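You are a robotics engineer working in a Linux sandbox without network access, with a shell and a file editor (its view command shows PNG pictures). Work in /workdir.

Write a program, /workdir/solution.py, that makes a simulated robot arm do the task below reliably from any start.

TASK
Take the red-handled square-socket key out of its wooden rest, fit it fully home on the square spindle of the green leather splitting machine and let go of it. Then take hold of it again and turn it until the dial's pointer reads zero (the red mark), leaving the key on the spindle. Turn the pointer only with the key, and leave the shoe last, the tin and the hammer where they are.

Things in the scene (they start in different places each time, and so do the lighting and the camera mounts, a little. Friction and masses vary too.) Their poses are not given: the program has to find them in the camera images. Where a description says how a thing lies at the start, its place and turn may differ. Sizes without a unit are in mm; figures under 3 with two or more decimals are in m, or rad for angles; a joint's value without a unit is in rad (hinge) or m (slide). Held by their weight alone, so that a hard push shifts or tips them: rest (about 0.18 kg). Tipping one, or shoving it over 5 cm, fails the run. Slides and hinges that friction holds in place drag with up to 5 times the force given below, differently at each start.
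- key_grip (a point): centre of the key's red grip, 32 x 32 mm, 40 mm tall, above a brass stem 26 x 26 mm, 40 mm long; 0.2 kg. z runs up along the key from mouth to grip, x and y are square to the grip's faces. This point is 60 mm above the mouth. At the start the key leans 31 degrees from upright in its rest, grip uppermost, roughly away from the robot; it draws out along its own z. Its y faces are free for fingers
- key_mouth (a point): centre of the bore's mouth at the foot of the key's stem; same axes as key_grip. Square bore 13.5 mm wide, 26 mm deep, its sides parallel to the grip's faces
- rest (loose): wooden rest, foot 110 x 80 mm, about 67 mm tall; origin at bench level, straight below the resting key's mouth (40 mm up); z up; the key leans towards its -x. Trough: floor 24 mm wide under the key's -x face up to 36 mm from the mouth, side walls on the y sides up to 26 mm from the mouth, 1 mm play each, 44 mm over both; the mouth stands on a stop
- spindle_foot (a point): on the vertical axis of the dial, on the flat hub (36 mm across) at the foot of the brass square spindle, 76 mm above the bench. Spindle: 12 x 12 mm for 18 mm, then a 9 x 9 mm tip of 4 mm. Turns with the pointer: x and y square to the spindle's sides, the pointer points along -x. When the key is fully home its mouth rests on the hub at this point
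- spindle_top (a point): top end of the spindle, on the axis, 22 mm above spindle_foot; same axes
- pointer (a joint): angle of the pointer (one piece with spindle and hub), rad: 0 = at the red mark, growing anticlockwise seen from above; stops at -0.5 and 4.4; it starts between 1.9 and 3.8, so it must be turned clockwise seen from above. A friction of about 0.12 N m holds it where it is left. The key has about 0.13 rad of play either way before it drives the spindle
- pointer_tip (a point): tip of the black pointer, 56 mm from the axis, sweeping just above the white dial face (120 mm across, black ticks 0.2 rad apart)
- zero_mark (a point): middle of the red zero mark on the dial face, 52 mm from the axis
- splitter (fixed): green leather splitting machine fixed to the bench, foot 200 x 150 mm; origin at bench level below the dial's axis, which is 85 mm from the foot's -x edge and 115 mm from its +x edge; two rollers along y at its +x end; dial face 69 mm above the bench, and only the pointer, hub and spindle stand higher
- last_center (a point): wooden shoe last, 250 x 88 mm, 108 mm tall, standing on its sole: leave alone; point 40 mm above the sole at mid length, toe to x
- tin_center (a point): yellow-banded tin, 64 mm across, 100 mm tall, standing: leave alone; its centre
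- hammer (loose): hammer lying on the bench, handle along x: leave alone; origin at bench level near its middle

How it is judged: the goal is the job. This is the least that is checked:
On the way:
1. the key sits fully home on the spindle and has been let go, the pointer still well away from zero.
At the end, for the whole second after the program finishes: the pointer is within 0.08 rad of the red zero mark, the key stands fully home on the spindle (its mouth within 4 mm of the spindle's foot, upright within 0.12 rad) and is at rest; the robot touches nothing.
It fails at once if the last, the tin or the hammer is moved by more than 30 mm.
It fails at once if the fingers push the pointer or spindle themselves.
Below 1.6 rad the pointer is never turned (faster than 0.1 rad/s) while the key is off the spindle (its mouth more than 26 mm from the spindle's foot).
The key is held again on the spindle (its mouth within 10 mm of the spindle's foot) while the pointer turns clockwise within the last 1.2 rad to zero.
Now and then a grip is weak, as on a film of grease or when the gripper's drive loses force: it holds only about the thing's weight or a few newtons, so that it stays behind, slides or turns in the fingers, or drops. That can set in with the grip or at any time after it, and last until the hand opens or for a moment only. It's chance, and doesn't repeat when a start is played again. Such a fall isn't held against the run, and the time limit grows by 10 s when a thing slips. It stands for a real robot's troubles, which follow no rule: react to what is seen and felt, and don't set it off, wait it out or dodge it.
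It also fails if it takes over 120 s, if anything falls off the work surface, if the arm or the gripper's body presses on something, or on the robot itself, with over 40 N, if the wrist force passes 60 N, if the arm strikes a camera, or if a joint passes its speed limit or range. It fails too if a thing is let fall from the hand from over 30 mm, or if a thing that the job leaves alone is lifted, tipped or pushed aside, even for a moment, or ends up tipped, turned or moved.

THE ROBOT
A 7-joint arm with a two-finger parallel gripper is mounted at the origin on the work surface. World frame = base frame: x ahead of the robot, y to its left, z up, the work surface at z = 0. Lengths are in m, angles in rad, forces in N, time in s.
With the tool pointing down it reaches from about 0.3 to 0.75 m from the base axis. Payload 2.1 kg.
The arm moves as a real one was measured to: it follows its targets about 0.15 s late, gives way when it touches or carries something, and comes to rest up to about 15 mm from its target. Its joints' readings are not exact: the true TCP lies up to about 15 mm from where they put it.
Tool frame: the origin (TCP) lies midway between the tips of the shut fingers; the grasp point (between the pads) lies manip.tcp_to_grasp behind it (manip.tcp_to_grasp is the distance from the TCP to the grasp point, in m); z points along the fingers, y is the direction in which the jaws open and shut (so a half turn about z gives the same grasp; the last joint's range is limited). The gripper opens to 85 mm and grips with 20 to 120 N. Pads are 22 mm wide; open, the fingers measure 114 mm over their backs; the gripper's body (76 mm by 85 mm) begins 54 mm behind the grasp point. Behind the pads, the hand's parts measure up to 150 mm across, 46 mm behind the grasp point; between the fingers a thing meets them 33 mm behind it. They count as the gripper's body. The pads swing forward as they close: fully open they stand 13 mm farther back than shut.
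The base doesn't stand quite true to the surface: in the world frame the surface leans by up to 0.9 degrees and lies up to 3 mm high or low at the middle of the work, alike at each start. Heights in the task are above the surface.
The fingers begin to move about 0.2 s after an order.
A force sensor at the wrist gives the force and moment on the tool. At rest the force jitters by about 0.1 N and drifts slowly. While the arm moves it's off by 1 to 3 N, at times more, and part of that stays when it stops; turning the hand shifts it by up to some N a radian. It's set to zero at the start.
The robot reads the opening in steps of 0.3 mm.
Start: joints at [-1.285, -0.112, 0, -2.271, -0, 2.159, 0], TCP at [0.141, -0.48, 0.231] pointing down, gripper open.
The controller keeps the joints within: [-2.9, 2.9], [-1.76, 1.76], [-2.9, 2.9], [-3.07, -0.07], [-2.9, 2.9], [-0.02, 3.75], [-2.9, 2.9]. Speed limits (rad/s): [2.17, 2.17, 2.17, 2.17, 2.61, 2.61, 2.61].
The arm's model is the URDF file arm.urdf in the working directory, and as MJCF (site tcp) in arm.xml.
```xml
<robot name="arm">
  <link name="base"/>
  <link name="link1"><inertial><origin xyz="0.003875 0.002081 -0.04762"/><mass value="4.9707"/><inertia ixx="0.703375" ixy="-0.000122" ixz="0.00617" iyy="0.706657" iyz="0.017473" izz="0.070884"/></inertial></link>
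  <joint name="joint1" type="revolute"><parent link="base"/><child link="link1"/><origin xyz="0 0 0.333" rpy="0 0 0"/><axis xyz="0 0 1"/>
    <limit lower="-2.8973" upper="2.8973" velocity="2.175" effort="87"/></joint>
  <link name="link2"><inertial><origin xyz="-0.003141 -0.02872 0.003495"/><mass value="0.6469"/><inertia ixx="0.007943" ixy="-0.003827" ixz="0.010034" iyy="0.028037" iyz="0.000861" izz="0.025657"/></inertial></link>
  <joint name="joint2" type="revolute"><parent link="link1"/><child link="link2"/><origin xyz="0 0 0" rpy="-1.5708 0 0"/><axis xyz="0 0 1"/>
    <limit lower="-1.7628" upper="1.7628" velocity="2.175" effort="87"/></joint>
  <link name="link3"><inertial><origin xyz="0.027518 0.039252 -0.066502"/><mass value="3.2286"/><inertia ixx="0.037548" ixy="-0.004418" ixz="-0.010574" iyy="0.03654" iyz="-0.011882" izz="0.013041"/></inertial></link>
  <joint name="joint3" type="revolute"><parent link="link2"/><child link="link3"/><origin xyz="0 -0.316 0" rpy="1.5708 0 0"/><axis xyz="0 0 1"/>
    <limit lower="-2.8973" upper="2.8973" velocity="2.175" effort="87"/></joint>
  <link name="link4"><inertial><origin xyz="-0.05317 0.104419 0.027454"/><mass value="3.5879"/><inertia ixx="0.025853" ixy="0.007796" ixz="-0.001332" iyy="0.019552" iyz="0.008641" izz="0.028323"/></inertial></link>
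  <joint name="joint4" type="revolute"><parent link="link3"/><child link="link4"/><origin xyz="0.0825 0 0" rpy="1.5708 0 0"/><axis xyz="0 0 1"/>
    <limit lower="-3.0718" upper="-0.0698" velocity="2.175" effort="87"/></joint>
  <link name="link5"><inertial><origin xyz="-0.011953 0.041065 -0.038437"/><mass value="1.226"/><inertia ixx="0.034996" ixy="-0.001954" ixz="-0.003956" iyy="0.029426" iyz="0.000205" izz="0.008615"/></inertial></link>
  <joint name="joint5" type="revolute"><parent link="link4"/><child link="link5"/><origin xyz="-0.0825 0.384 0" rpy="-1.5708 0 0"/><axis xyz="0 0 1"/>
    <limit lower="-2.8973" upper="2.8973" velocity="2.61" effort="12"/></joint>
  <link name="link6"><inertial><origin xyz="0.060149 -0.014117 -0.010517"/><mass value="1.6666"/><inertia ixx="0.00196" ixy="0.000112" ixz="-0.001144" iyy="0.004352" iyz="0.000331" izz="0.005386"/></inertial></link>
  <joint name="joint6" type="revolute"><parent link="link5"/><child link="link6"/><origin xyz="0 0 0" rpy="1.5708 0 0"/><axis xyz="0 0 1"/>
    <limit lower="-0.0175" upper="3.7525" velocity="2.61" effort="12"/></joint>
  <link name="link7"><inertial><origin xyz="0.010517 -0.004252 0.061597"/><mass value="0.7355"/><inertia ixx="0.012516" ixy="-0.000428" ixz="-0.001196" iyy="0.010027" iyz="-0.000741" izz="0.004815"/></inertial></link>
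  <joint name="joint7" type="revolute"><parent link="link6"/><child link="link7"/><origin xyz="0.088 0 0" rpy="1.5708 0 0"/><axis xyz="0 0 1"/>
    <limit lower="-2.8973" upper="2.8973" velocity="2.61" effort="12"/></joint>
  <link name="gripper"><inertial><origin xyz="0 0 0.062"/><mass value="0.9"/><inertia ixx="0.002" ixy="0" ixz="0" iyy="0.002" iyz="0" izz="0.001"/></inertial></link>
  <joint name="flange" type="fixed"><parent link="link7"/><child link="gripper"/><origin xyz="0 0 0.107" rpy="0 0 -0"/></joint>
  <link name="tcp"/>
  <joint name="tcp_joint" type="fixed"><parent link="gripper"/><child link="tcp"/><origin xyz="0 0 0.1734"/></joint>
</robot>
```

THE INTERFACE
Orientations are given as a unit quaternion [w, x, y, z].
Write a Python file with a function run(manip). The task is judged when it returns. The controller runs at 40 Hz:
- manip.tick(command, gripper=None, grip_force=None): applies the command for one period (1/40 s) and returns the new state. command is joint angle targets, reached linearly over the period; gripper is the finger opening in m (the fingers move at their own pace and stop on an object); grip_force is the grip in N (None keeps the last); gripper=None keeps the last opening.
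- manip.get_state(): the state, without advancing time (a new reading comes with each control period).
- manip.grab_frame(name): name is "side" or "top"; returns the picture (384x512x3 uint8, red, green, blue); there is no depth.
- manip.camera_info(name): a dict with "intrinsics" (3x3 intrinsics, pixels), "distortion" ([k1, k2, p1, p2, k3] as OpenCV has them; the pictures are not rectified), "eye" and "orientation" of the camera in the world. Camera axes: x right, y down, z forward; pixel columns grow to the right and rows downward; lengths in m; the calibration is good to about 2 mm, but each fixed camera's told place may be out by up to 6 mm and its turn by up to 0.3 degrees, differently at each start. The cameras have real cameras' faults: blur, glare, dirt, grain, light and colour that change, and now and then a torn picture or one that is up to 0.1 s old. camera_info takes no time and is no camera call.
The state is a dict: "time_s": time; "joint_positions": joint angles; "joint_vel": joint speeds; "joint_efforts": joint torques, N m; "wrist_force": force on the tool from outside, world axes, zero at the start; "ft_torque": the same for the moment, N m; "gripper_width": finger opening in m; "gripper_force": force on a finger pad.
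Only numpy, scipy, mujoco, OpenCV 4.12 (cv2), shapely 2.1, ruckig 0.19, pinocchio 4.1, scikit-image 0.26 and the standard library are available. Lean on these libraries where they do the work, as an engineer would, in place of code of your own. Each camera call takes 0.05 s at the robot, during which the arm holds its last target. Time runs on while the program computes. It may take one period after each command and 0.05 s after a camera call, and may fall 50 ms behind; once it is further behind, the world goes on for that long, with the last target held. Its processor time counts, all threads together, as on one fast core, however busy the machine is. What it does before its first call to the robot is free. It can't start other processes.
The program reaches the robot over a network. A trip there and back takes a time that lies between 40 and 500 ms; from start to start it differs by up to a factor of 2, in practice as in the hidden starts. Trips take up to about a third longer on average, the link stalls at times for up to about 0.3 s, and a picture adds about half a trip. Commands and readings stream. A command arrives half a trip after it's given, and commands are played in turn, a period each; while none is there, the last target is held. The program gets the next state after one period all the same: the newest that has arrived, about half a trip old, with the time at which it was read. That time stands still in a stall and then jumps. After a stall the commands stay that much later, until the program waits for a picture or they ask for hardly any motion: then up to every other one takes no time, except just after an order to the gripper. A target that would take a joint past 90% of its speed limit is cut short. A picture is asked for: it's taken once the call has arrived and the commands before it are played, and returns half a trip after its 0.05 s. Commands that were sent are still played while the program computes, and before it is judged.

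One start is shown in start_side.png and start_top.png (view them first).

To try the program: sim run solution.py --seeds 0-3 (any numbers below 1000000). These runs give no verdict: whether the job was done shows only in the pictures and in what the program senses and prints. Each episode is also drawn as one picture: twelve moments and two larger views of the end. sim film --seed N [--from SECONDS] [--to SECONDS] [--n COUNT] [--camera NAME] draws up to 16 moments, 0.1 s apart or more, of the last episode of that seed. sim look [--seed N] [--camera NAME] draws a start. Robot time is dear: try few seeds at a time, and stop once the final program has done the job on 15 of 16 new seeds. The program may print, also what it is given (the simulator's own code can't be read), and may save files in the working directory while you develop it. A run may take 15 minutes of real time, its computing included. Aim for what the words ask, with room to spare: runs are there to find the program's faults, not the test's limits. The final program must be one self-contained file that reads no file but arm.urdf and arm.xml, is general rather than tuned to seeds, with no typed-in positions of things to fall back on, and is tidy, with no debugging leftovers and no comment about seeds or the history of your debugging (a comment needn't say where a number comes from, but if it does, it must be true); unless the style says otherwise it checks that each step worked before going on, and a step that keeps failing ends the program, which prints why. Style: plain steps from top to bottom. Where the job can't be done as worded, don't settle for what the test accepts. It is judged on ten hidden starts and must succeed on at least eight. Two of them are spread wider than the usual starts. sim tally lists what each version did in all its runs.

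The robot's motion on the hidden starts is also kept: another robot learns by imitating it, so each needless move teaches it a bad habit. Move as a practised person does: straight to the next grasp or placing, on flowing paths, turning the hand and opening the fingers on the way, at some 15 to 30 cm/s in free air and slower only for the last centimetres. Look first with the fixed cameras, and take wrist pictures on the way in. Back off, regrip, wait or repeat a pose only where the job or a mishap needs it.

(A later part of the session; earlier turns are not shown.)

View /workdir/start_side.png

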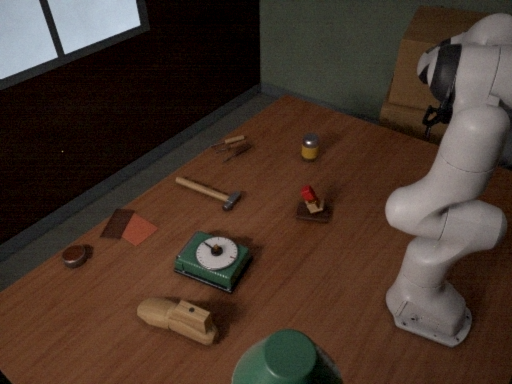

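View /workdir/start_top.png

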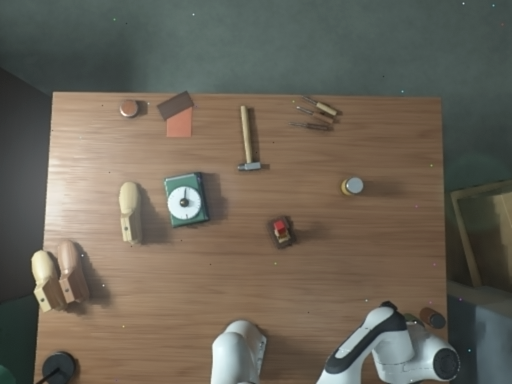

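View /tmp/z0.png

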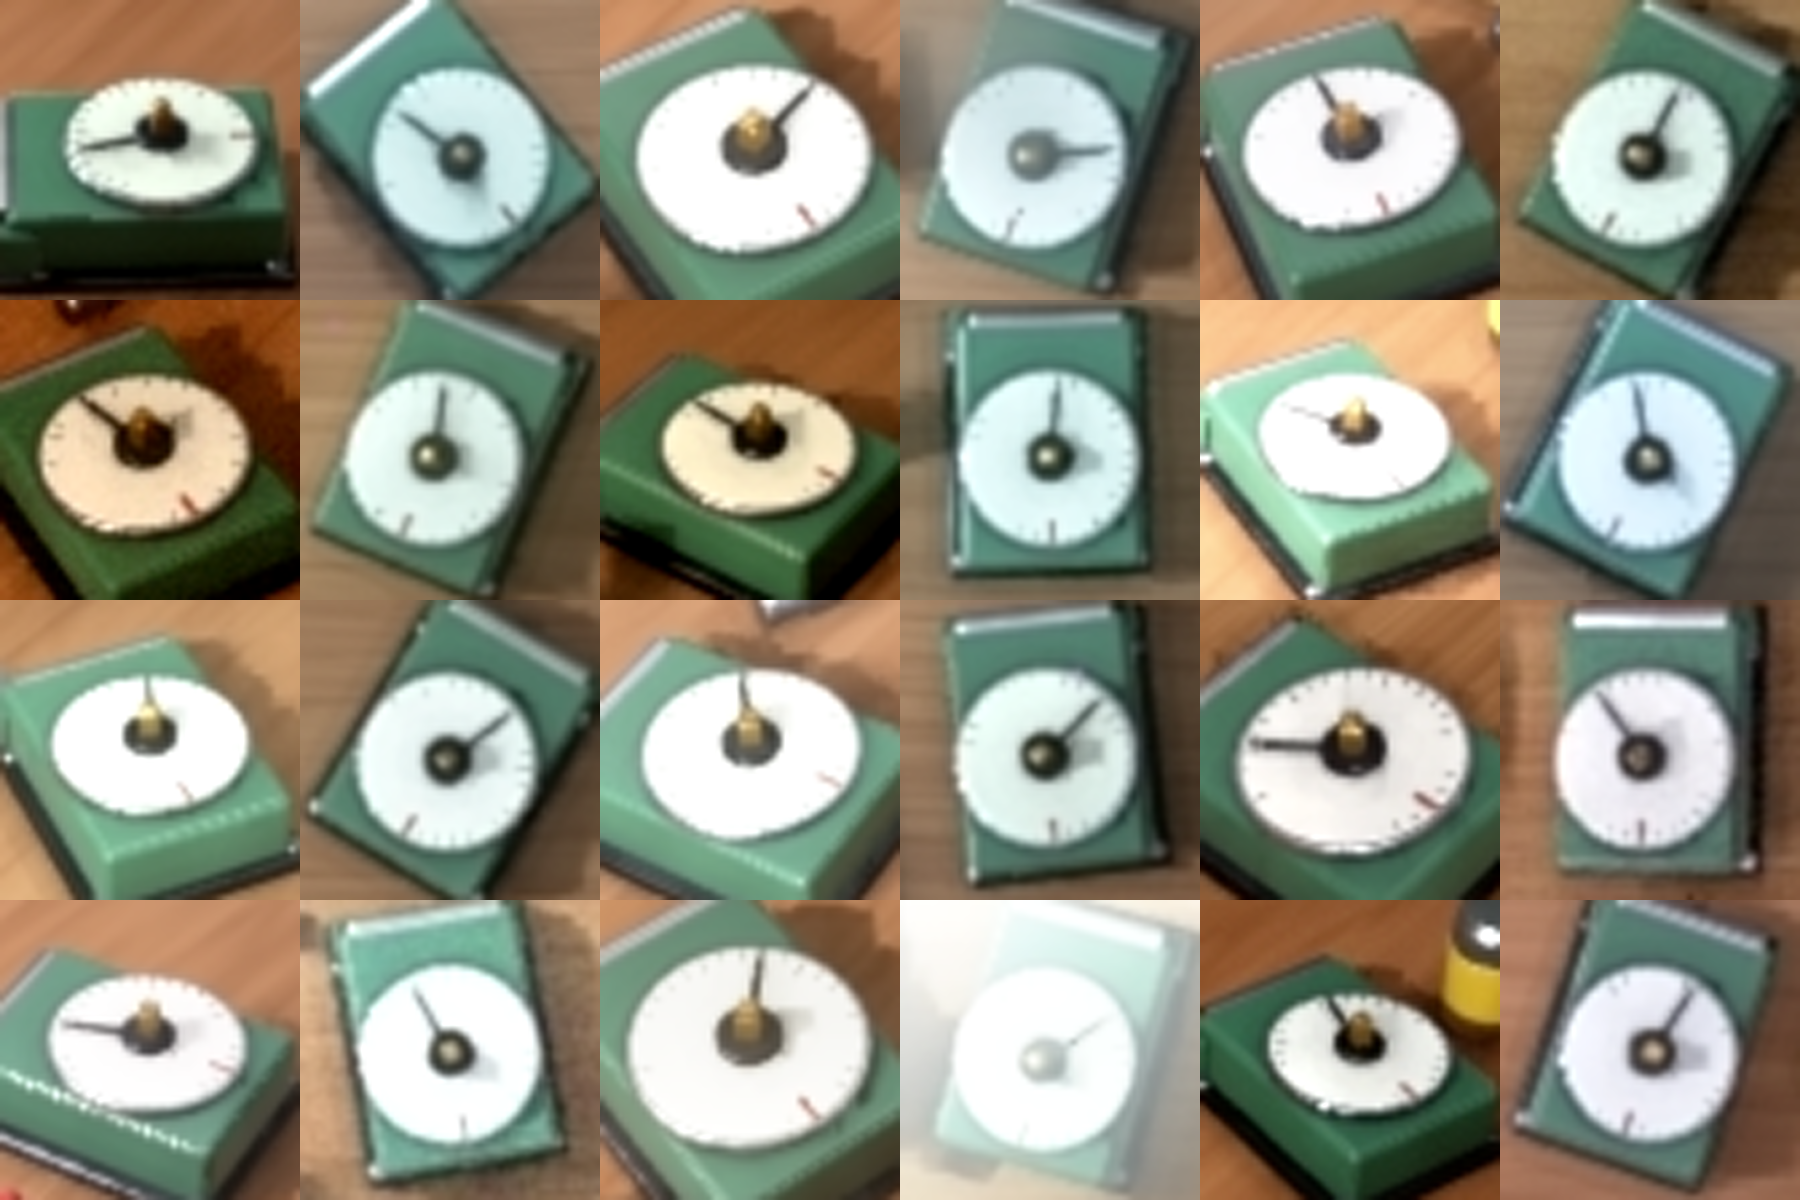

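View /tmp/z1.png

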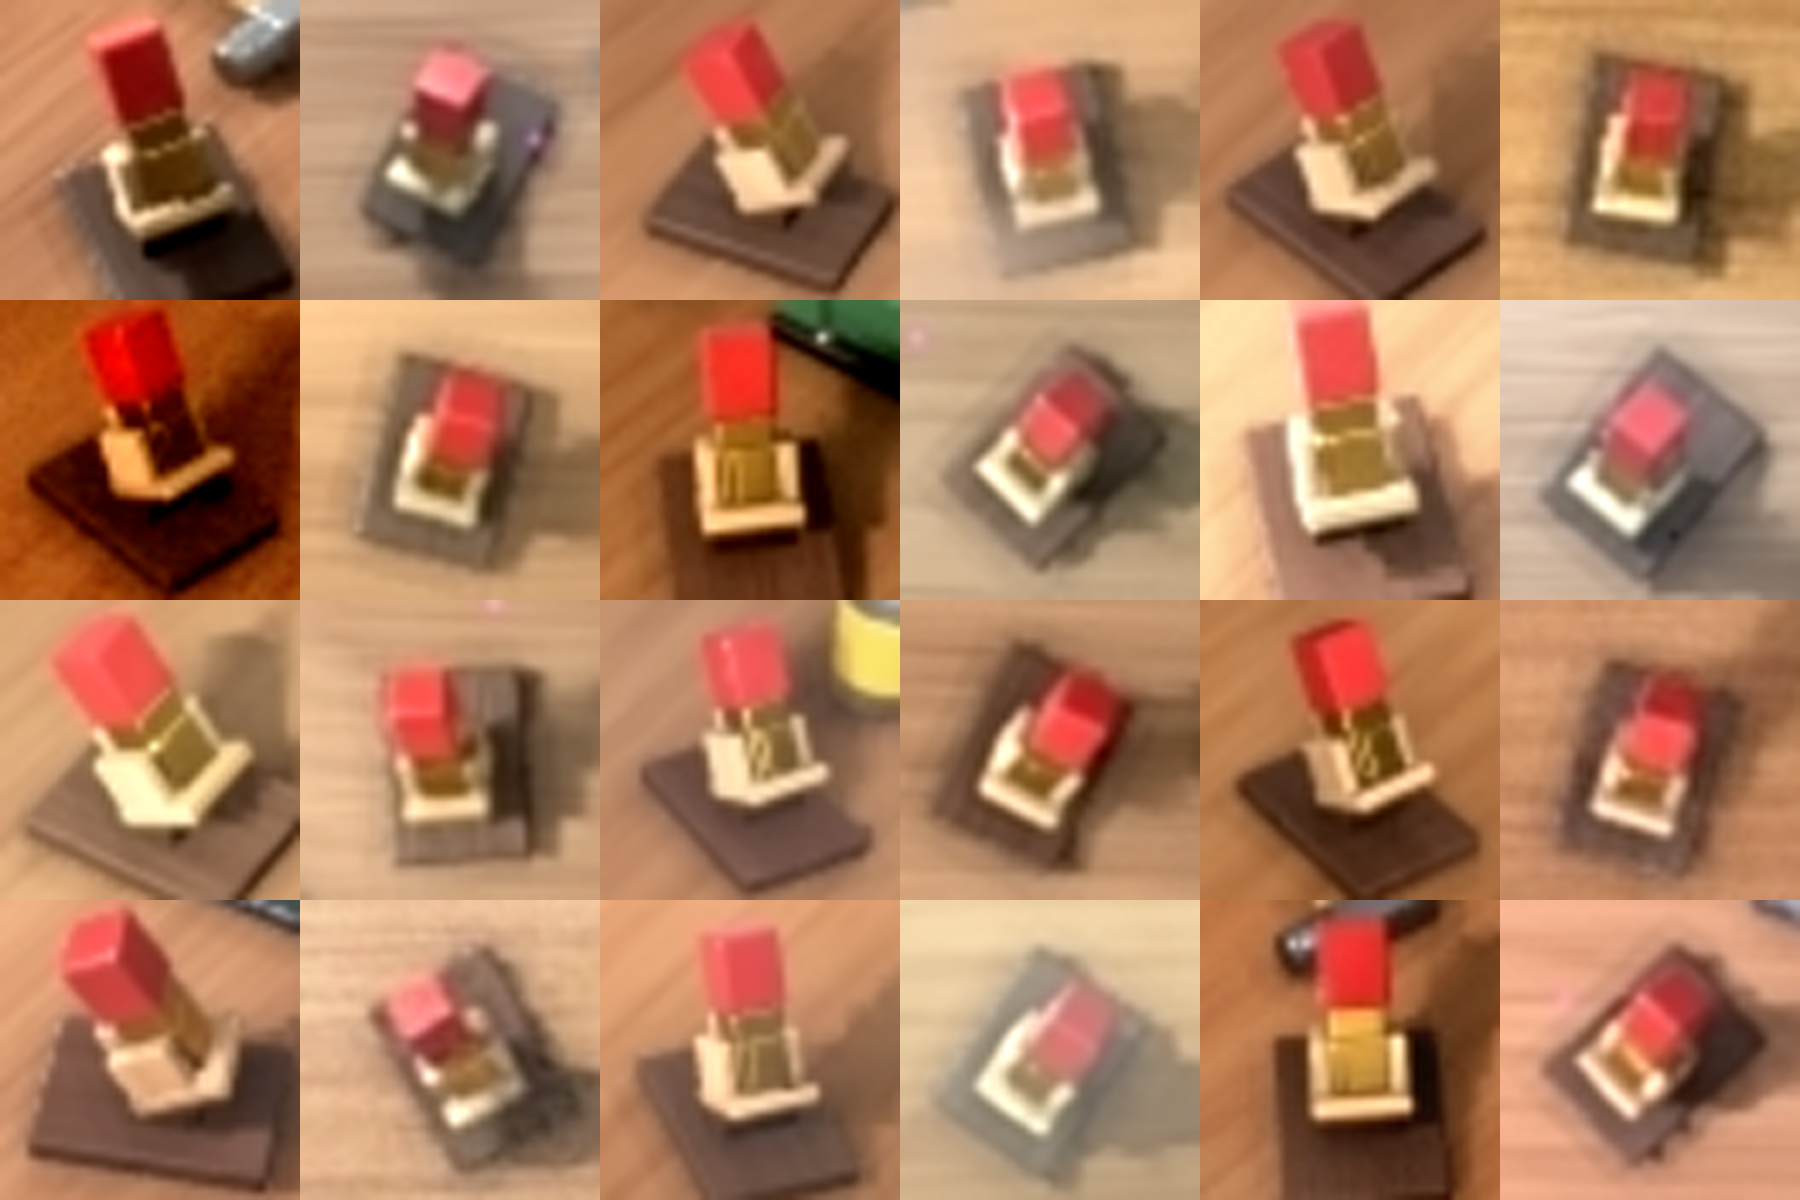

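```bash
cd /workdir; cat > dev/p0.py <<'E'
import numpy as np, cv2, pickle, glob
from scipy.spatial.transform import Rotation as Rot
class Camera:
    def __init__(s,info):
        s.K=np.array(info['intrinsics']); s.dist=np.array(info['distortion']); s.eye=np.array(info['eye'],float)
        s.R=Rot.from_quat(info['orientation'],scalar_first=True).as_matrix()
    def project(s,p):
        c=(np.asarray(p)-s.eye)@s.R; n=c[...,:2]/c[...,2:]; r2=(n*n).sum(-1,keepdims=True)
        n=n*(1+s.dist[0]*r2+s.dist[1]*r2**2)
        return n*s.K[[0,1],[0,1]]+s.K[:2,2]
    def sample(s,im,p):
        uv=s.project(p).astype('f4'); return cv2.remap(im,uv[...,0],uv[...,1],cv2.INTER_CUBIC,borderMode=cv2.BORDER_REPLICATE)
def grid(x,y,z):
    X,Y=np.meshgrid(x,y,indexing='ij'); return np.stack([X,Y,np.full_like(X,z)],-1)
def find_dial(cam,im):
    st=.003; g=grid(np.arange(.2,.9,st),np.arange(-.6,.6,st),.069); p=cam.sample(im,g)
    r=np.hypot(*np.mgrid[-22:23,-22:23])*st
    t=((r>.019)&(r<.06)).astype('f4')
    sc=cv2.matchTemplate(p[...,0].copy(),t,cv2.TM_CCOEFF_NORMED)
    i,j=np.unravel_index(sc.argmax(),sc.shape); m=sc.max(); sc[max(i-15,0):i+15,max(j-15,0):j+15]=0
    return g[i+22,j+22],m,sc.max()
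def load():
    for f in sorted(glob.glob('/workdir/dev/data/g*.pkl')):
        d=pickle.load(open(f,'rb')); yield d
if __name__=='__main__':
    T=[]
    for d in load():
        o=[];t=[]
        for c in('side','top'):
            cam=Camera(d['info'][c]); im=d['fr'][c][0].astype('f4'); p,m,m2=find_dial(cam,im); o+=[p[:2].round(3),round(m,2),round(m2,2)]
            a=np.arange(.14,-.14,-.001); v=cam.sample(im,grid(p[0]+a,p[1]+a,.069)); t.append(np.clip(v*255/np.percentile(v,99),0,255)[...,::-1])
        print(*o); T.append(np.hstack(t))
    cv2.imwrite('/tmp/z.png',np.vstack([np.hstack(T[i:i+3]) for i in range(0,12,3)]))
E
python dev/p0.py
```

View /tmp/z.png

```text
[ 0.542 -0.117] 0.8 0.48 [ 0.539 -0.108] 0.86 0.49
[0.44 0.21] 0.89 0.45 [0.452 0.21 ] 0.84 0.44
[0.599 0.195] 0.88 0.44 [0.599 0.195] 0.84 0.42
[0.545 0.111] 0.89 0.48 [0.551 0.111] 0.87 0.43
[ 0.539 -0.081] 0.85 0.47 [ 0.536 -0.081] 0.87 0.47
[ 0.497 -0.195] 0.76 0.43 [ 0.497 -0.195] 0.89 0.47
[ 0.551 -0.042] 0.88 0.48 [ 0.551 -0.048] 0.89 0.52
[0.569 0.168] 0.86 0.46 [0.572 0.171] 0.85 0.47
[0.512 0.252] 0.87 0.47 [0.506 0.252] 0.87 0.48
[ 0.53  -0.048] 0.82 0.45 [ 0.542 -0.063] 0.86 0.48
[0.407 0.264] 0.87 0.4 [0.392 0.267] 0.75 0.59
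[ 0.515 -0.21 ] 0.87 0.45 [ 0.521 -0.222] 0.89 0.48
[ WARN:0@1.585] global loadsave.cpp:1063 imwrite_ Unsupported depth image for selected encoder is fallbacked to CV_8U.
```

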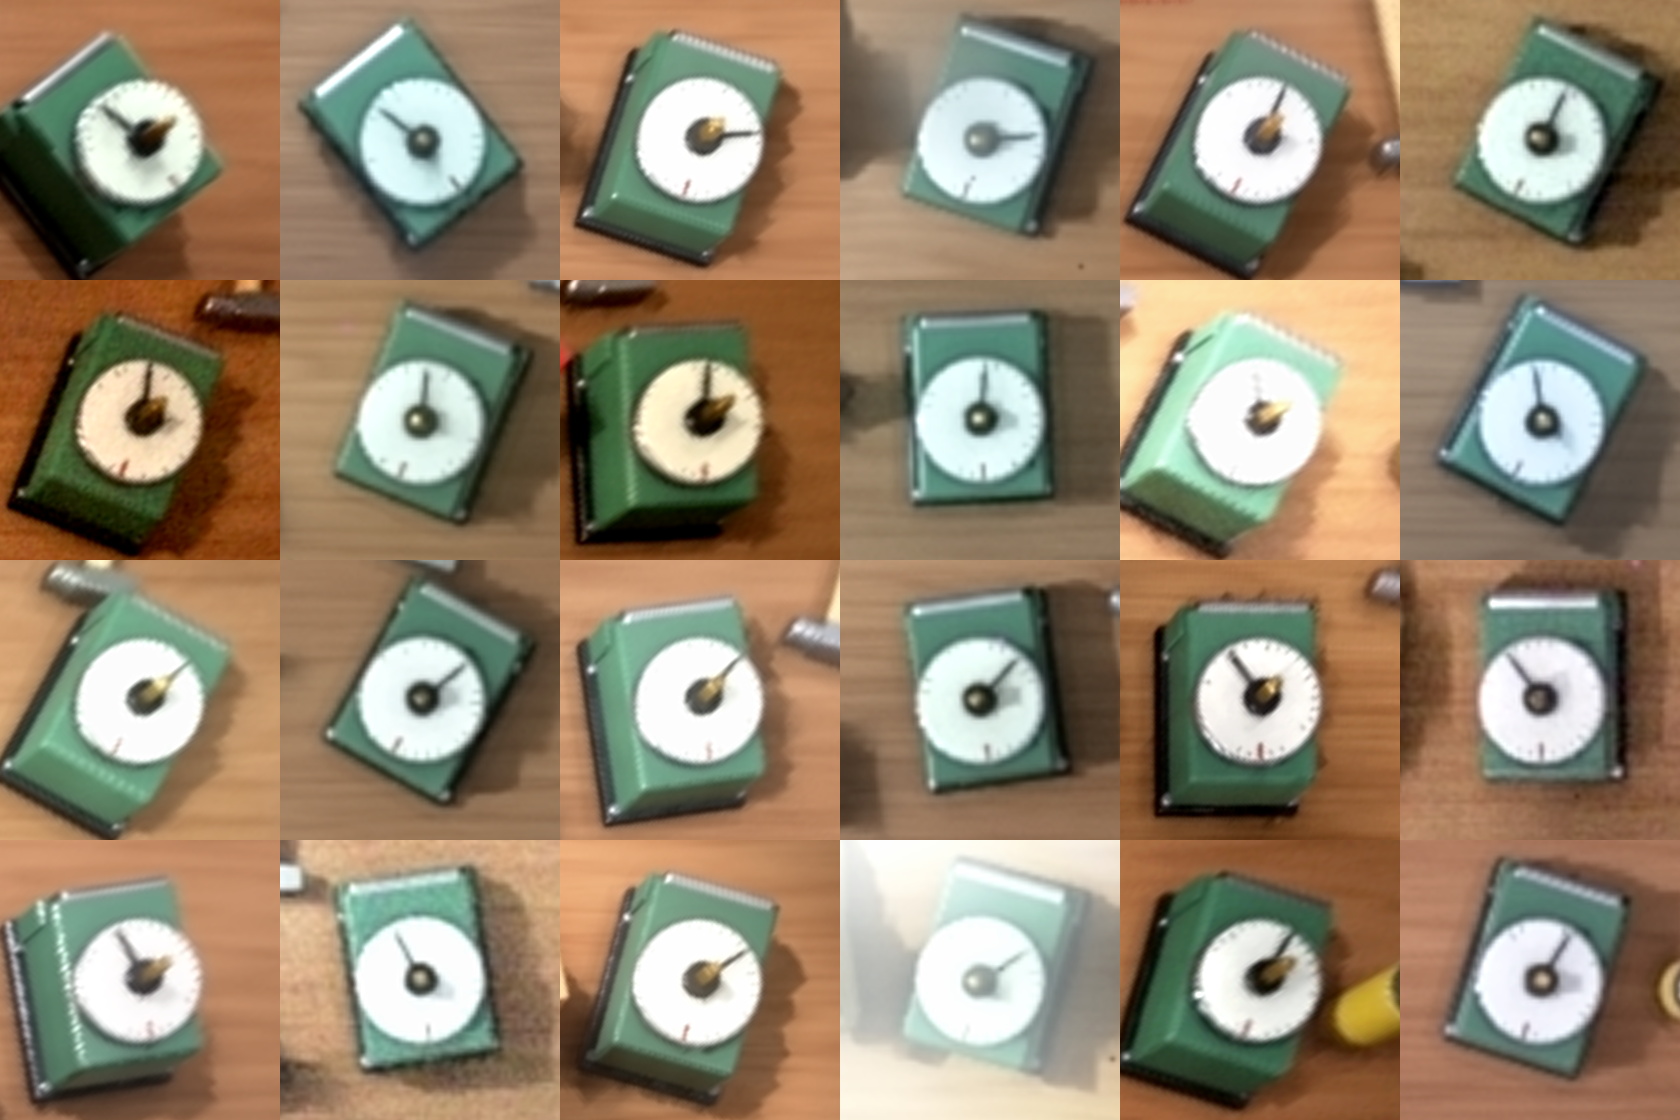

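```bash
cd /workdir; cat > dev/p1.py <<'E'
import sys; sys.path.insert(0,'/workdir/dev')
from p0 import *
from scipy.optimize import least_squares
import time
LEAN=np.radians(31)
def rz(a): return Rot.from_rotvec([0,0,a]).as_matrix()
def ry(a): return Rot.from_rotvec([0,a,0]).as_matrix()
QUADS=np.array([[0,1,3,2],[4,6,7,5],[0,4,5,1],[2,3,7,6],[0,2,6,4],[1,5,7,3]])
def box(x,y,z):
    return np.array([[a,b,c] for a in x for b in y for c in z],float)[QUADS]/1000
def disc(r,z,n=24):
    a=np.arange(n)*2*np.pi/n; r=r*2/(1+np.cos(np.pi/n))
    return np.stack([r*np.cos(a),r*np.sin(a),np.full(n,z)],-1)[None]/1000
def place(s,p,R): return s@R.T+p
class Patch:
    def __init__(s,cam,im,centre,radius,blur=.45):
        s.cam=cam; uv=cam.project(centre); r=radius*cam.K[0,0]/np.linalg.norm(centre-cam.eye)
        v,u=np.nonzero(np.hypot(*(np.mgrid[:im.shape[0],:im.shape[1]]-uv[::-1,None,None]))<r)
        s.px=np.stack([u,v,np.ones_like(u)]).astype('f4'); s.rgb=im[v,u].astype(float); s.rgb/=s.rgb.std(0).mean(); s.blur=blur
        s.ramp=(s.px[:2]-uv[:,None])/r; s.w=np.ones(len(u))
    def layers(s,solids):
        free=np.ones(s.px.shape[1],'f4'); out=[]
        for so in solids[::-1]:
            a=s.cam.project(so); e=np.roll(a,-1,1)-a
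            seen=(a[...,0]*e[...,1]-a[...,1]*e[...,0]).sum(1)<0
            a,e=a[seen],e[seen]
            n=np.stack([e[...,1],-e[...,0]],-1)/np.linalg.norm(e,axis=-1,keepdims=True)
            L=np.concatenate([n,-(n*a).sum(-1,keepdims=True)],-1).astype('f4')
            d=(L@s.px).min(1)
            c=.5+.5*np.tanh(d/(2*s.blur))
            tot=c.sum(0); c/=np.maximum(tot,1)
            out.append(c*free); free=free*(1-np.minimum(tot,1))
        return np.vstack(out+[free,free*s.ramp]).astype(float)
    def paint(s,solids):
        A=s.layers(solids); Aw=A*s.w
        return A.T@np.linalg.solve(Aw@A.T+.02*np.eye(len(A)),Aw@s.rgb+.02*s.rgb.mean(0))
    def res(s,solids): return ((s.paint(solids)-s.rgb)*np.sqrt(s.w)[:,None]).ravel()
    def reweigh(s,solids):
        e=((s.paint(solids)-s.rgb)**2).sum(1); s.w=1/(1+e/(6*np.median(e)+.02))
    def show(s,solids,n=200):
        u,v=s.px[:2].astype(int); u=u-u.min(); v=v-v.min(); o=[]
        for c in (s.rgb,s.paint(solids)):
            im=np.zeros((v.max()+1,u.max()+1,3)); im[v,u]=c*255/np.percentile(s.rgb,99.5); o.append(cv2.resize(np.clip(im[...,::-1],0,255).astype('u1'),(n,n),interpolation=cv2.INTER_CUBIC))
        return np.hstack(o)
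def gn(f,x,step,its,hook=None):
    x=np.array(x,float); step=np.array(step,float)
    for it in range(its):
        if hook and it: hook(x)
        r=f(x); J=np.array([f(x+d)-r for d in np.diag(step)]).T
        dx=-np.linalg.solve(J.T@J+1e-4*np.eye(len(x)),J.T@r); dx/=max(1,abs(dx).max()/12)
        x+=dx*step
        if abs(dx).max()<.2 and it: break
    return x,np.mean(r**2)
GRIP=box((-16,16),(-16,16),(40,80)); STEM=box((-13,13),(-13,13),(0,40))
S0=np.array([0,12,-21,13,-21,21,-8,.0])
def rest_model(cam,p,yaw,S=S0):
    R=rz(yaw); K=R@ry(-LEAN); m=p+[0,0,.04]; sg=np.sign((cam.eye-m)@K[:,1])
    walls=[box(S[2:4],(-22,-14),(0,26)),box(S[2:4],(14,22),(0,26))][::int(sg)]
    return [place(box((-55+S[0],55+S[0]),(-40,40),(0,S[1])),p,R)]+[place(b,m,K) for b in (box(S[4:6],(-22,22),(S[6],0)),walls[0],STEM,walls[1],GRIP)]
def redness(im):
    im=cv2.GaussianBlur(im,(0,0),1.0); return (im[...,0]-2*im[...,1]+im[...,2])/(im.sum(-1)/3+.3*im.mean()+5)
def find_red(cam,im):
    g=grid(np.arange(.25,.8,.002),np.arange(-.5,.5,.002),.0914); p=cam.sample(redness(im),g)
    sc=cv2.GaussianBlur(p,(0,0),5)-cv2.GaussianBlur(p,(0,0),15)
    i,j=np.unravel_index(sc.argmax(),sc.shape); m=sc.max(); sc[max(i-20,0):i+20,max(j-20,0):j+20]=0
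    return g[i,j],m,sc.max()
def fit_rest(cam,im,g,S=S0):
    P=Patch(cam,im,g-[0,0,.04],.085)
    org=lambda x:np.array([x[0],x[1],0])+rz(x[2])@[.06*np.sin(LEAN),0,0]
    mod=lambda x,S=S:rest_model(cam,org(x),x[2],S)
    ys=np.pi+np.arange(-1.4,1.41,.14); y=ys[np.argmin([np.mean(P.res(mod([*g[:2],a]))**2) for a in ys])]
    x,c=gn(lambda x:P.res(mod(x)),[*g[:2],y],[3e-4,3e-4,.01],10,lambda x:P.reweigh(mod(x)))
    return x,c,P,mod
if __name__=='__main__':
    D=list(load()); S=S0.copy()
    for rep in range(3):
        T=[];F=[]
        for d in D:
            o=[]
            for c in('side','top'):
                cam=Camera(d['info'][c]); im=d['fr'][c][0].astype('f4'); t=time.time(); g,m,m2=find_red(cam,im); x,cost,P,mod=fit_rest(cam,im,g,S)
                o+=[x.round(4),(1000*(x[:2]-g[:2])).round(1),'%.2f %.2f %.3f t%.2f'%(m,m2,cost,time.time()-t)]; T.append(P.show(mod(x))); F.append((x,P,mod))
            if rep==2: print(*o)
        S,c=gn(lambda S:np.concatenate([P.res(mod(x,S)) for x,P,mod in F]),S,np.full(8,.3),5); print(S.round(1),c)
    cv2.imwrite('/tmp/z.png',np.vstack([np.hstack(T[i:i+4]) for i in range(0,24,4)]))
E
OMP_NUM_THREADS=1 python dev/p1.py
```

View /tmp/z.png

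```text
[ -4.8  12.9 -20.3  12.8 -20.1  21.6  -8.2   0. ] 0.07927588538222556
[ -6.   12.8 -19.8  12.4 -19.5  22.4  -8.2   0. ] 0.07766554719884255
[0.6658 0.2097 2.7519] [1.8 1.7] 0.68 0.19 0.081 t0.11 [0.6621 0.2161 2.76  ] [2.1 0.1] 0.36 0.07 0.060 t0.13
[ 0.6069 -0.0769  3.3853] [ 2.9 -2.9] 0.52 0.12 0.054 t0.13 [ 0.6206 -0.0847  3.3477] [-1.4  1.3] 0.43 0.07 0.140 t0.14
[ 0.4998 -0.0661  3.037 ] [ 1.8 -2.1] 0.51 0.12 0.055 t0.11 [ 0.4991 -0.0713  2.9883] [-0.9  0.7] 0.46 0.11 0.138 t0.10
[ 0.4943 -0.1867  2.9369] [ 2.3 -2.7] 0.90 0.31 0.073 t0.14 [ 0.4969 -0.1859  2.8946] [0.9 0.1] 0.50 0.09 0.069 t0.14
[0.5758 0.0994 2.3927] [1.8 1.4] 0.71 0.22 0.118 t0.15 [0.5754 0.0989 2.4624] [-0.6  0.9] 0.45 0.09 0.134 t0.11
[0.4581 0.2361 2.4804] [ 4.1 -1.9] 0.52 0.15 0.026 t0.16 [0.4591 0.2337 2.4707] [-2.9 -0.3] 0.37 0.07 0.052 t0.14
[0.5696 0.2206 3.2814] [1.6 0.6] 0.49 0.13 0.056 t0.12 [0.5713 0.2144 3.2997] [1.3 0.4] 0.51 0.09 0.071 t0.14
[ 0.5139 -0.294   2.7243] [3.9 0. ] 0.45 0.12 0.063 t0.14 [ 0.5154 -0.2905  2.7169] [-0.6  1.5] 0.55 0.08 0.112 t0.11
[ 0.5799 -0.1505  2.8524] [ 3.9 -0.5] 0.56 0.12 0.031 t0.14 [ 0.5766 -0.1514  2.8587] [-1.4  0.6] 0.45 0.12 0.142 t0.17
[0.4793 0.1533 3.6768] [ 1.3 -0.7] 0.43 0.10 0.053 t0.15 [0.4903 0.1426 3.6635] [0.3 0.6] 0.28 0.09 0.050 t0.14
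[ 0.448  -0.1633  2.5421] [ 2.  -1.3] 0.45 0.09 0.040 t0.18 [ 0.433  -0.1621  2.4985] [ 1.  -0.1] 0.26 0.05 0.057 t0.15
[0.5984 0.1098 2.3457] [ 2.4 -2.2] 0.56 0.16 0.121 t0.17 [0.6061 0.0992 2.4003] [ 0.1 -0.8] 0.41 0.08 0.117 t0.14
[ -6.6  12.7 -19.5  11.9 -19.1  23.1  -8.1   0. ] 0.077052954703115
```

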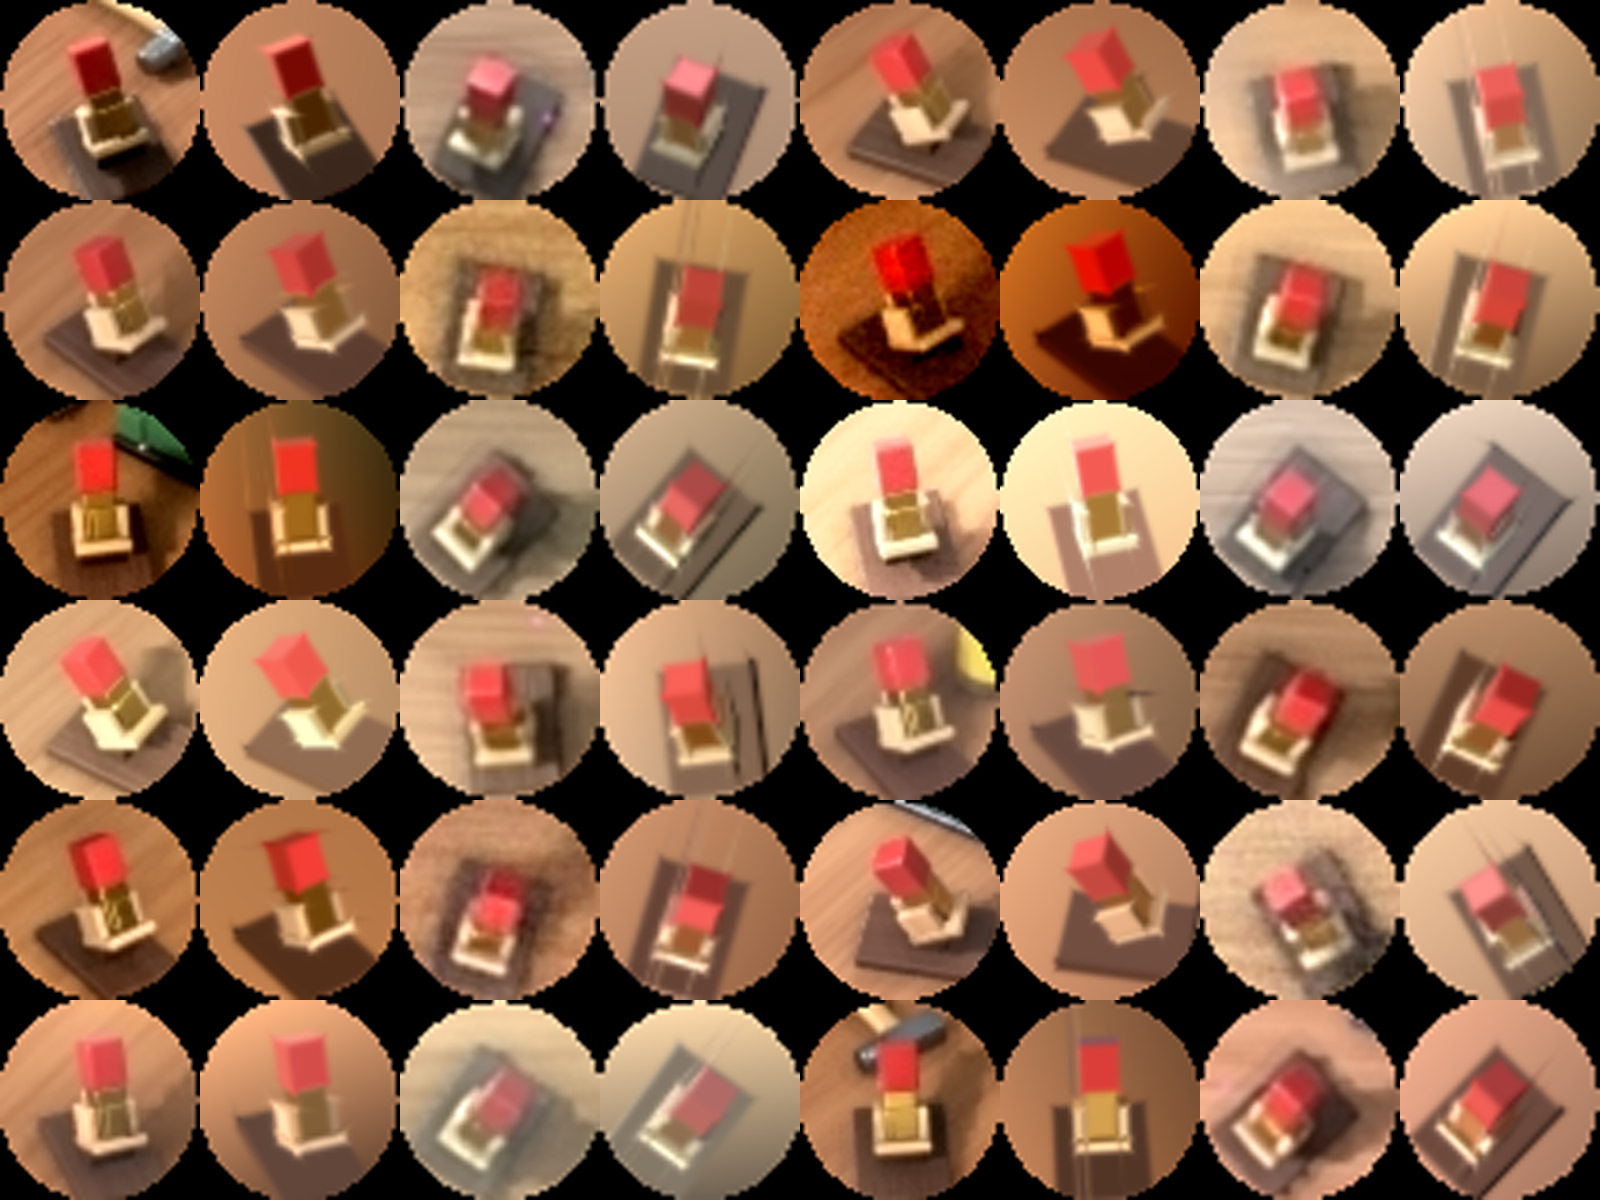

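```bash
cd /workdir; python - <<'E'
s=open('dev/p1.py').read()
s=s.replace("""            d=(L@s.px).min(1)
            c=.5+.5*np.tanh(d/(2*s.blur))
""","""            o=.5-.5*np.tanh(L@s.px/(2*s.blur))
            c=np.maximum(1-o.sum(1),0) if so.shape[1]==4 else 1-o.max(1)
""").replace("S0=np.array([0,12,-21,13,-21,21,-8,.0])","S0=np.array([-7,12.5,-20,12,-19,23,-8,.0])")
open('dev/p1.py','w').write(s)
E
cat > dev/p2.py <<'E'
import sys; sys.path.insert(0,'/workdir/dev')
from p1 import *
def strip(x0,x1,w,z): return np.array([[[x0,-w,z],[x1,-w,z],[x1,w,z],[x0,w,z]]])/1000
D0=np.array([60,73,18,66.,18,69.])
def dial_model(c,zero,ptr,S=D0):
    c=np.array([c[0],c[1],0]); Z=rz(zero); Pn=rz(ptr); I=np.eye(3)
    return [place(disc(S[0],S[3]),c,I),place(disc(S[0],69),c,I),place(strip(46,58,1.5,69.3),c,Z),place(disc(S[4],S[5]),c,I),place(strip(10,56,1.5,S[1]),c,Pn),place(disc(S[2],76),c,I),
        place(box((-6,6),(-6,6),(76,94)),c,Pn),place(box((-4.5,4.5),(-4.5,4.5),(94,98)),c,Pn)]
A=np.arange(0,2*np.pi,.02)
def polar(cam,im,c,r,z):
    p=np.stack([c[0]+np.outer(np.cos(A),r),c[1]+np.outer(np.sin(A),r),np.full((len(A),len(r)),z)],-1); return cam.sample(im,p)
def ridge(v): 
    from scipy.ndimage import gaussian_filter1d as G
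    return G(v,1.5,mode='wrap')-G(v,8,mode='wrap')
def coarse(cam,im,c):
    v=polar(cam,im,c,np.arange(.028,.054,.002),.073).sum(-1); dark=-ridge(np.median(v,1))
    v=polar(cam,im,c,np.arange(.047,.056,.002),.069).mean(1); red=ridge(v[:,0]-v[:,1])
    return dark,red
def fit_dial(cam,im,S=D0):
    c,m,_=find_dial(cam,im); P=Patch(cam,im,c,.068)
    keep=None
    m0=lambda x:[dial_model(x,0,0,S)[i] for i in (1,5)]
    x,_=gn(lambda x:P.res(m0(x)),c[:2],[3e-4]*2,4)
    dark,red=coarse(cam,im,x); p=A[dark.argmax()]; ok=abs((p-A)%(2*np.pi)-2.85)<1.2; z=A[np.argmax(red*ok)]
    mod=lambda x,S=S:dial_model(x[:2],x[2],x[3],S)
    x,cost=gn(lambda x:P.res(mod(x)),[*x,z,p],[3e-4,3e-4,.005,.005],8,lambda x:P.reweigh(mod(x)))
    return x,cost,P,mod,z,p
if __name__=='__main__':
    D=list(load()); S=D0.copy()
    for rep in range(3):
        T=[];F=[];X=[]
        for d in D:
            o=[]
            for c in('side','top'):
                cam=Camera(d['info'][c]); im=d['fr'][c][0].astype('f4'); t=time.time(); x,cost,P,mod,z,p=fit_dial(cam,im,S)
                o+=[x.round(4),'%.2f %.2f %.3f t%.2f'%(z,p,cost,time.time()-t)]; T.append(P.show(mod(x))); F.append((x,P,mod)); X.append(x)
            if rep==2: print(*o,(X[-1]-X[-2])[2:].round(3))
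        S,c=gn(lambda S:np.concatenate([P.res(mod(x,S)) for x,P,mod in F]),S,np.full(6,.3),5); print(S.round(1),c)
    cv2.imwrite('/tmp/z.png',np.vstack([np.hstack(T[i:i+4]) for i in range(0,24,4)]))
E
export OMP_NUM_THREADS=1; python dev/p1.py | tail -14;  python dev/p2.py
```

View /tmp/z.png

```text
[ -8.2  11.7 -20.9  12.2 -23.7  24.4  -7.8   0. ] 0.07822664271207548
[0.6657 0.2104 2.7754] [1.7 2.4] 0.68 0.19 0.083 t0.16 [0.662  0.2164 2.7264] [2.  0.4] 0.36 0.07 0.065 t0.16
[ 0.6057 -0.077   3.3796] [ 1.7 -3. ] 0.52 0.12 0.051 t0.15 [ 0.6193 -0.0839  3.3622] [-2.7  2.1] 0.43 0.07 0.148 t0.16
[ 0.4995 -0.0654  3.0663] [ 1.5 -1.4] 0.51 0.12 0.053 t0.17 [ 0.4982 -0.0703  2.9841] [-1.8  1.7] 0.46 0.11 0.122 t0.17
[ 0.4926 -0.1853  2.9395] [ 0.6 -1.3] 0.90 0.31 0.074 t0.14 [ 0.4969 -0.1842  2.8805] [0.9 1.8] 0.50 0.09 0.064 t0.13
[0.5769 0.1005 2.4317] [2.9 2.5] 0.71 0.22 0.124 t0.18 [0.5757 0.0989 2.4489] [-0.3  0.9] 0.45 0.09 0.131 t0.10
[0.4567 0.2374 2.4965] [ 2.7 -0.6] 0.52 0.15 0.028 t0.19 [0.459  0.2341 2.4675] [-3.   0.1] 0.37 0.07 0.053 t0.15
[0.5687 0.2209 3.2762] [0.7 0.9] 0.49 0.13 0.057 t0.15 [0.5693 0.2141 3.2705] [-0.7  0.1] 0.51 0.09 0.073 t0.13
[ 0.5139 -0.2936  2.7184] [3.9 0.4] 0.45 0.12 0.062 t0.15 [ 0.5146 -0.2888  2.6663] [-1.4  3.2] 0.55 0.08 0.111 t0.15
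[ 0.5798 -0.1503  2.8687] [ 3.8 -0.3] 0.56 0.12 0.030 t0.13 [ 0.5767 -0.1506  2.867 ] [-1.3  1.4] 0.45 0.12 0.141 t0.14
[0.4787 0.1528 3.6757] [ 0.7 -1.2] 0.43 0.10 0.053 t0.14 [0.4894 0.142  3.6515] [-0.6  0. ] 0.28 0.09 0.056 t0.14
[ 0.448  -0.162   2.6158] [ 2. -0.] 0.45 0.09 0.039 t0.13 [ 0.4339 -0.1618  2.5024] [1.9 0.2] 0.26 0.05 0.056 t0.13
[0.5988 0.11   2.3488] [ 2.8 -2. ] 0.56 0.16 0.121 t0.15 [0.6053 0.0996 2.3767] [-0.7 -0.4] 0.41 0.08 0.118 t0.13
[ -8.6  11.6 -21.2  12.2 -24.4  24.9  -7.8   0. ] 0.07724823470044744
[60.3 73.  17.3 66.3 17.7 70.7] 0.02154542230977798
[60.4 73.1 16.9 66.6 17.6 71.3] 0.021212093271615926
[ 0.5414 -0.1178  3.8275  0.9656] 3.88 0.92 0.027 t0.05 [ 0.5379 -0.1097  3.8055  0.9225] 3.82 0.90 0.014 t0.09 [-0.022 -0.043]
[0.4413 0.2095 2.8462 4.7847] 2.86 4.82 0.009 t0.10 [0.4518 0.2085 2.8236 4.7997] 2.76 4.78 0.038 t0.10 [-0.023  0.015]
[0.6001 0.1961 2.6831 5.8409] 2.68 5.84 0.013 t0.06 [0.5993 0.1939 2.6901 5.8055] 2.66 5.84 0.023 t0.09 [ 0.007 -0.035]
[0.5442 0.1113 2.7909 6.1538] 2.80 6.16 0.022 t0.07 [0.5494 0.111  2.7745 6.1285] 2.68 6.16 0.027 t0.07 [-0.016 -0.025]
[ 0.5384 -0.0805  3.2205  6.203 ] 3.20 6.16 0.032 t0.07 [ 0.5369 -0.0806  3.2034  6.1734] 3.20 6.20 0.014 t0.13 [-0.017 -0.03 ]
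[ 0.4961 -0.1922  2.6779  0.1355] 2.70 0.10 0.064 t0.11 [ 0.4958 -0.1961  2.6699  0.1202] 2.68 0.12 0.012 t0.09 [-0.008 -0.015]
[ 0.5508 -0.0429  2.6484  5.3826] 2.66 5.40 0.027 t0.09 [ 0.5519 -0.0491  2.6399  5.3709] 2.58 5.38 0.009 t0.08 [-0.008 -0.012]
[0.5697 0.1678 3.2948 5.5444] 3.32 5.56 0.016 t0.07 [0.5718 0.1715 3.2937 5.539 ] 3.26 5.56 0.031 t0.09 [-0.001 -0.005]
[0.5124 0.2532 3.1591 0.6174] 3.18 0.56 0.020 t0.07 [0.5067 0.2508 3.1357 0.606 ] 3.10 0.62 0.023 t0.05 [-0.023 -0.011]
[ 0.5304 -0.0471  3.34    0.4987] 3.36 0.46 0.024 t0.06 [ 0.5425 -0.0634  4.2226  0.4922] 4.22 0.50 0.006 t0.07 [ 0.883 -0.006]
[0.4056 0.2653 2.8774 5.289 ] 2.88 5.30 0.007 t0.07 [0.3912 0.2665 2.9784 5.281 ] 2.94 5.32 0.011 t0.10 [ 0.101 -0.008]
[ 0.5144 -0.2074  2.9049  5.7032] 2.86 5.70 0.032 t0.07 [ 0.5204 -0.2212  2.8567  5.7104] 2.84 5.72 0.016 t0.07 [-0.048  0.007]
[60.6 73.1 16.7 66.8 17.6 71.6] 0.021063942698690444
```

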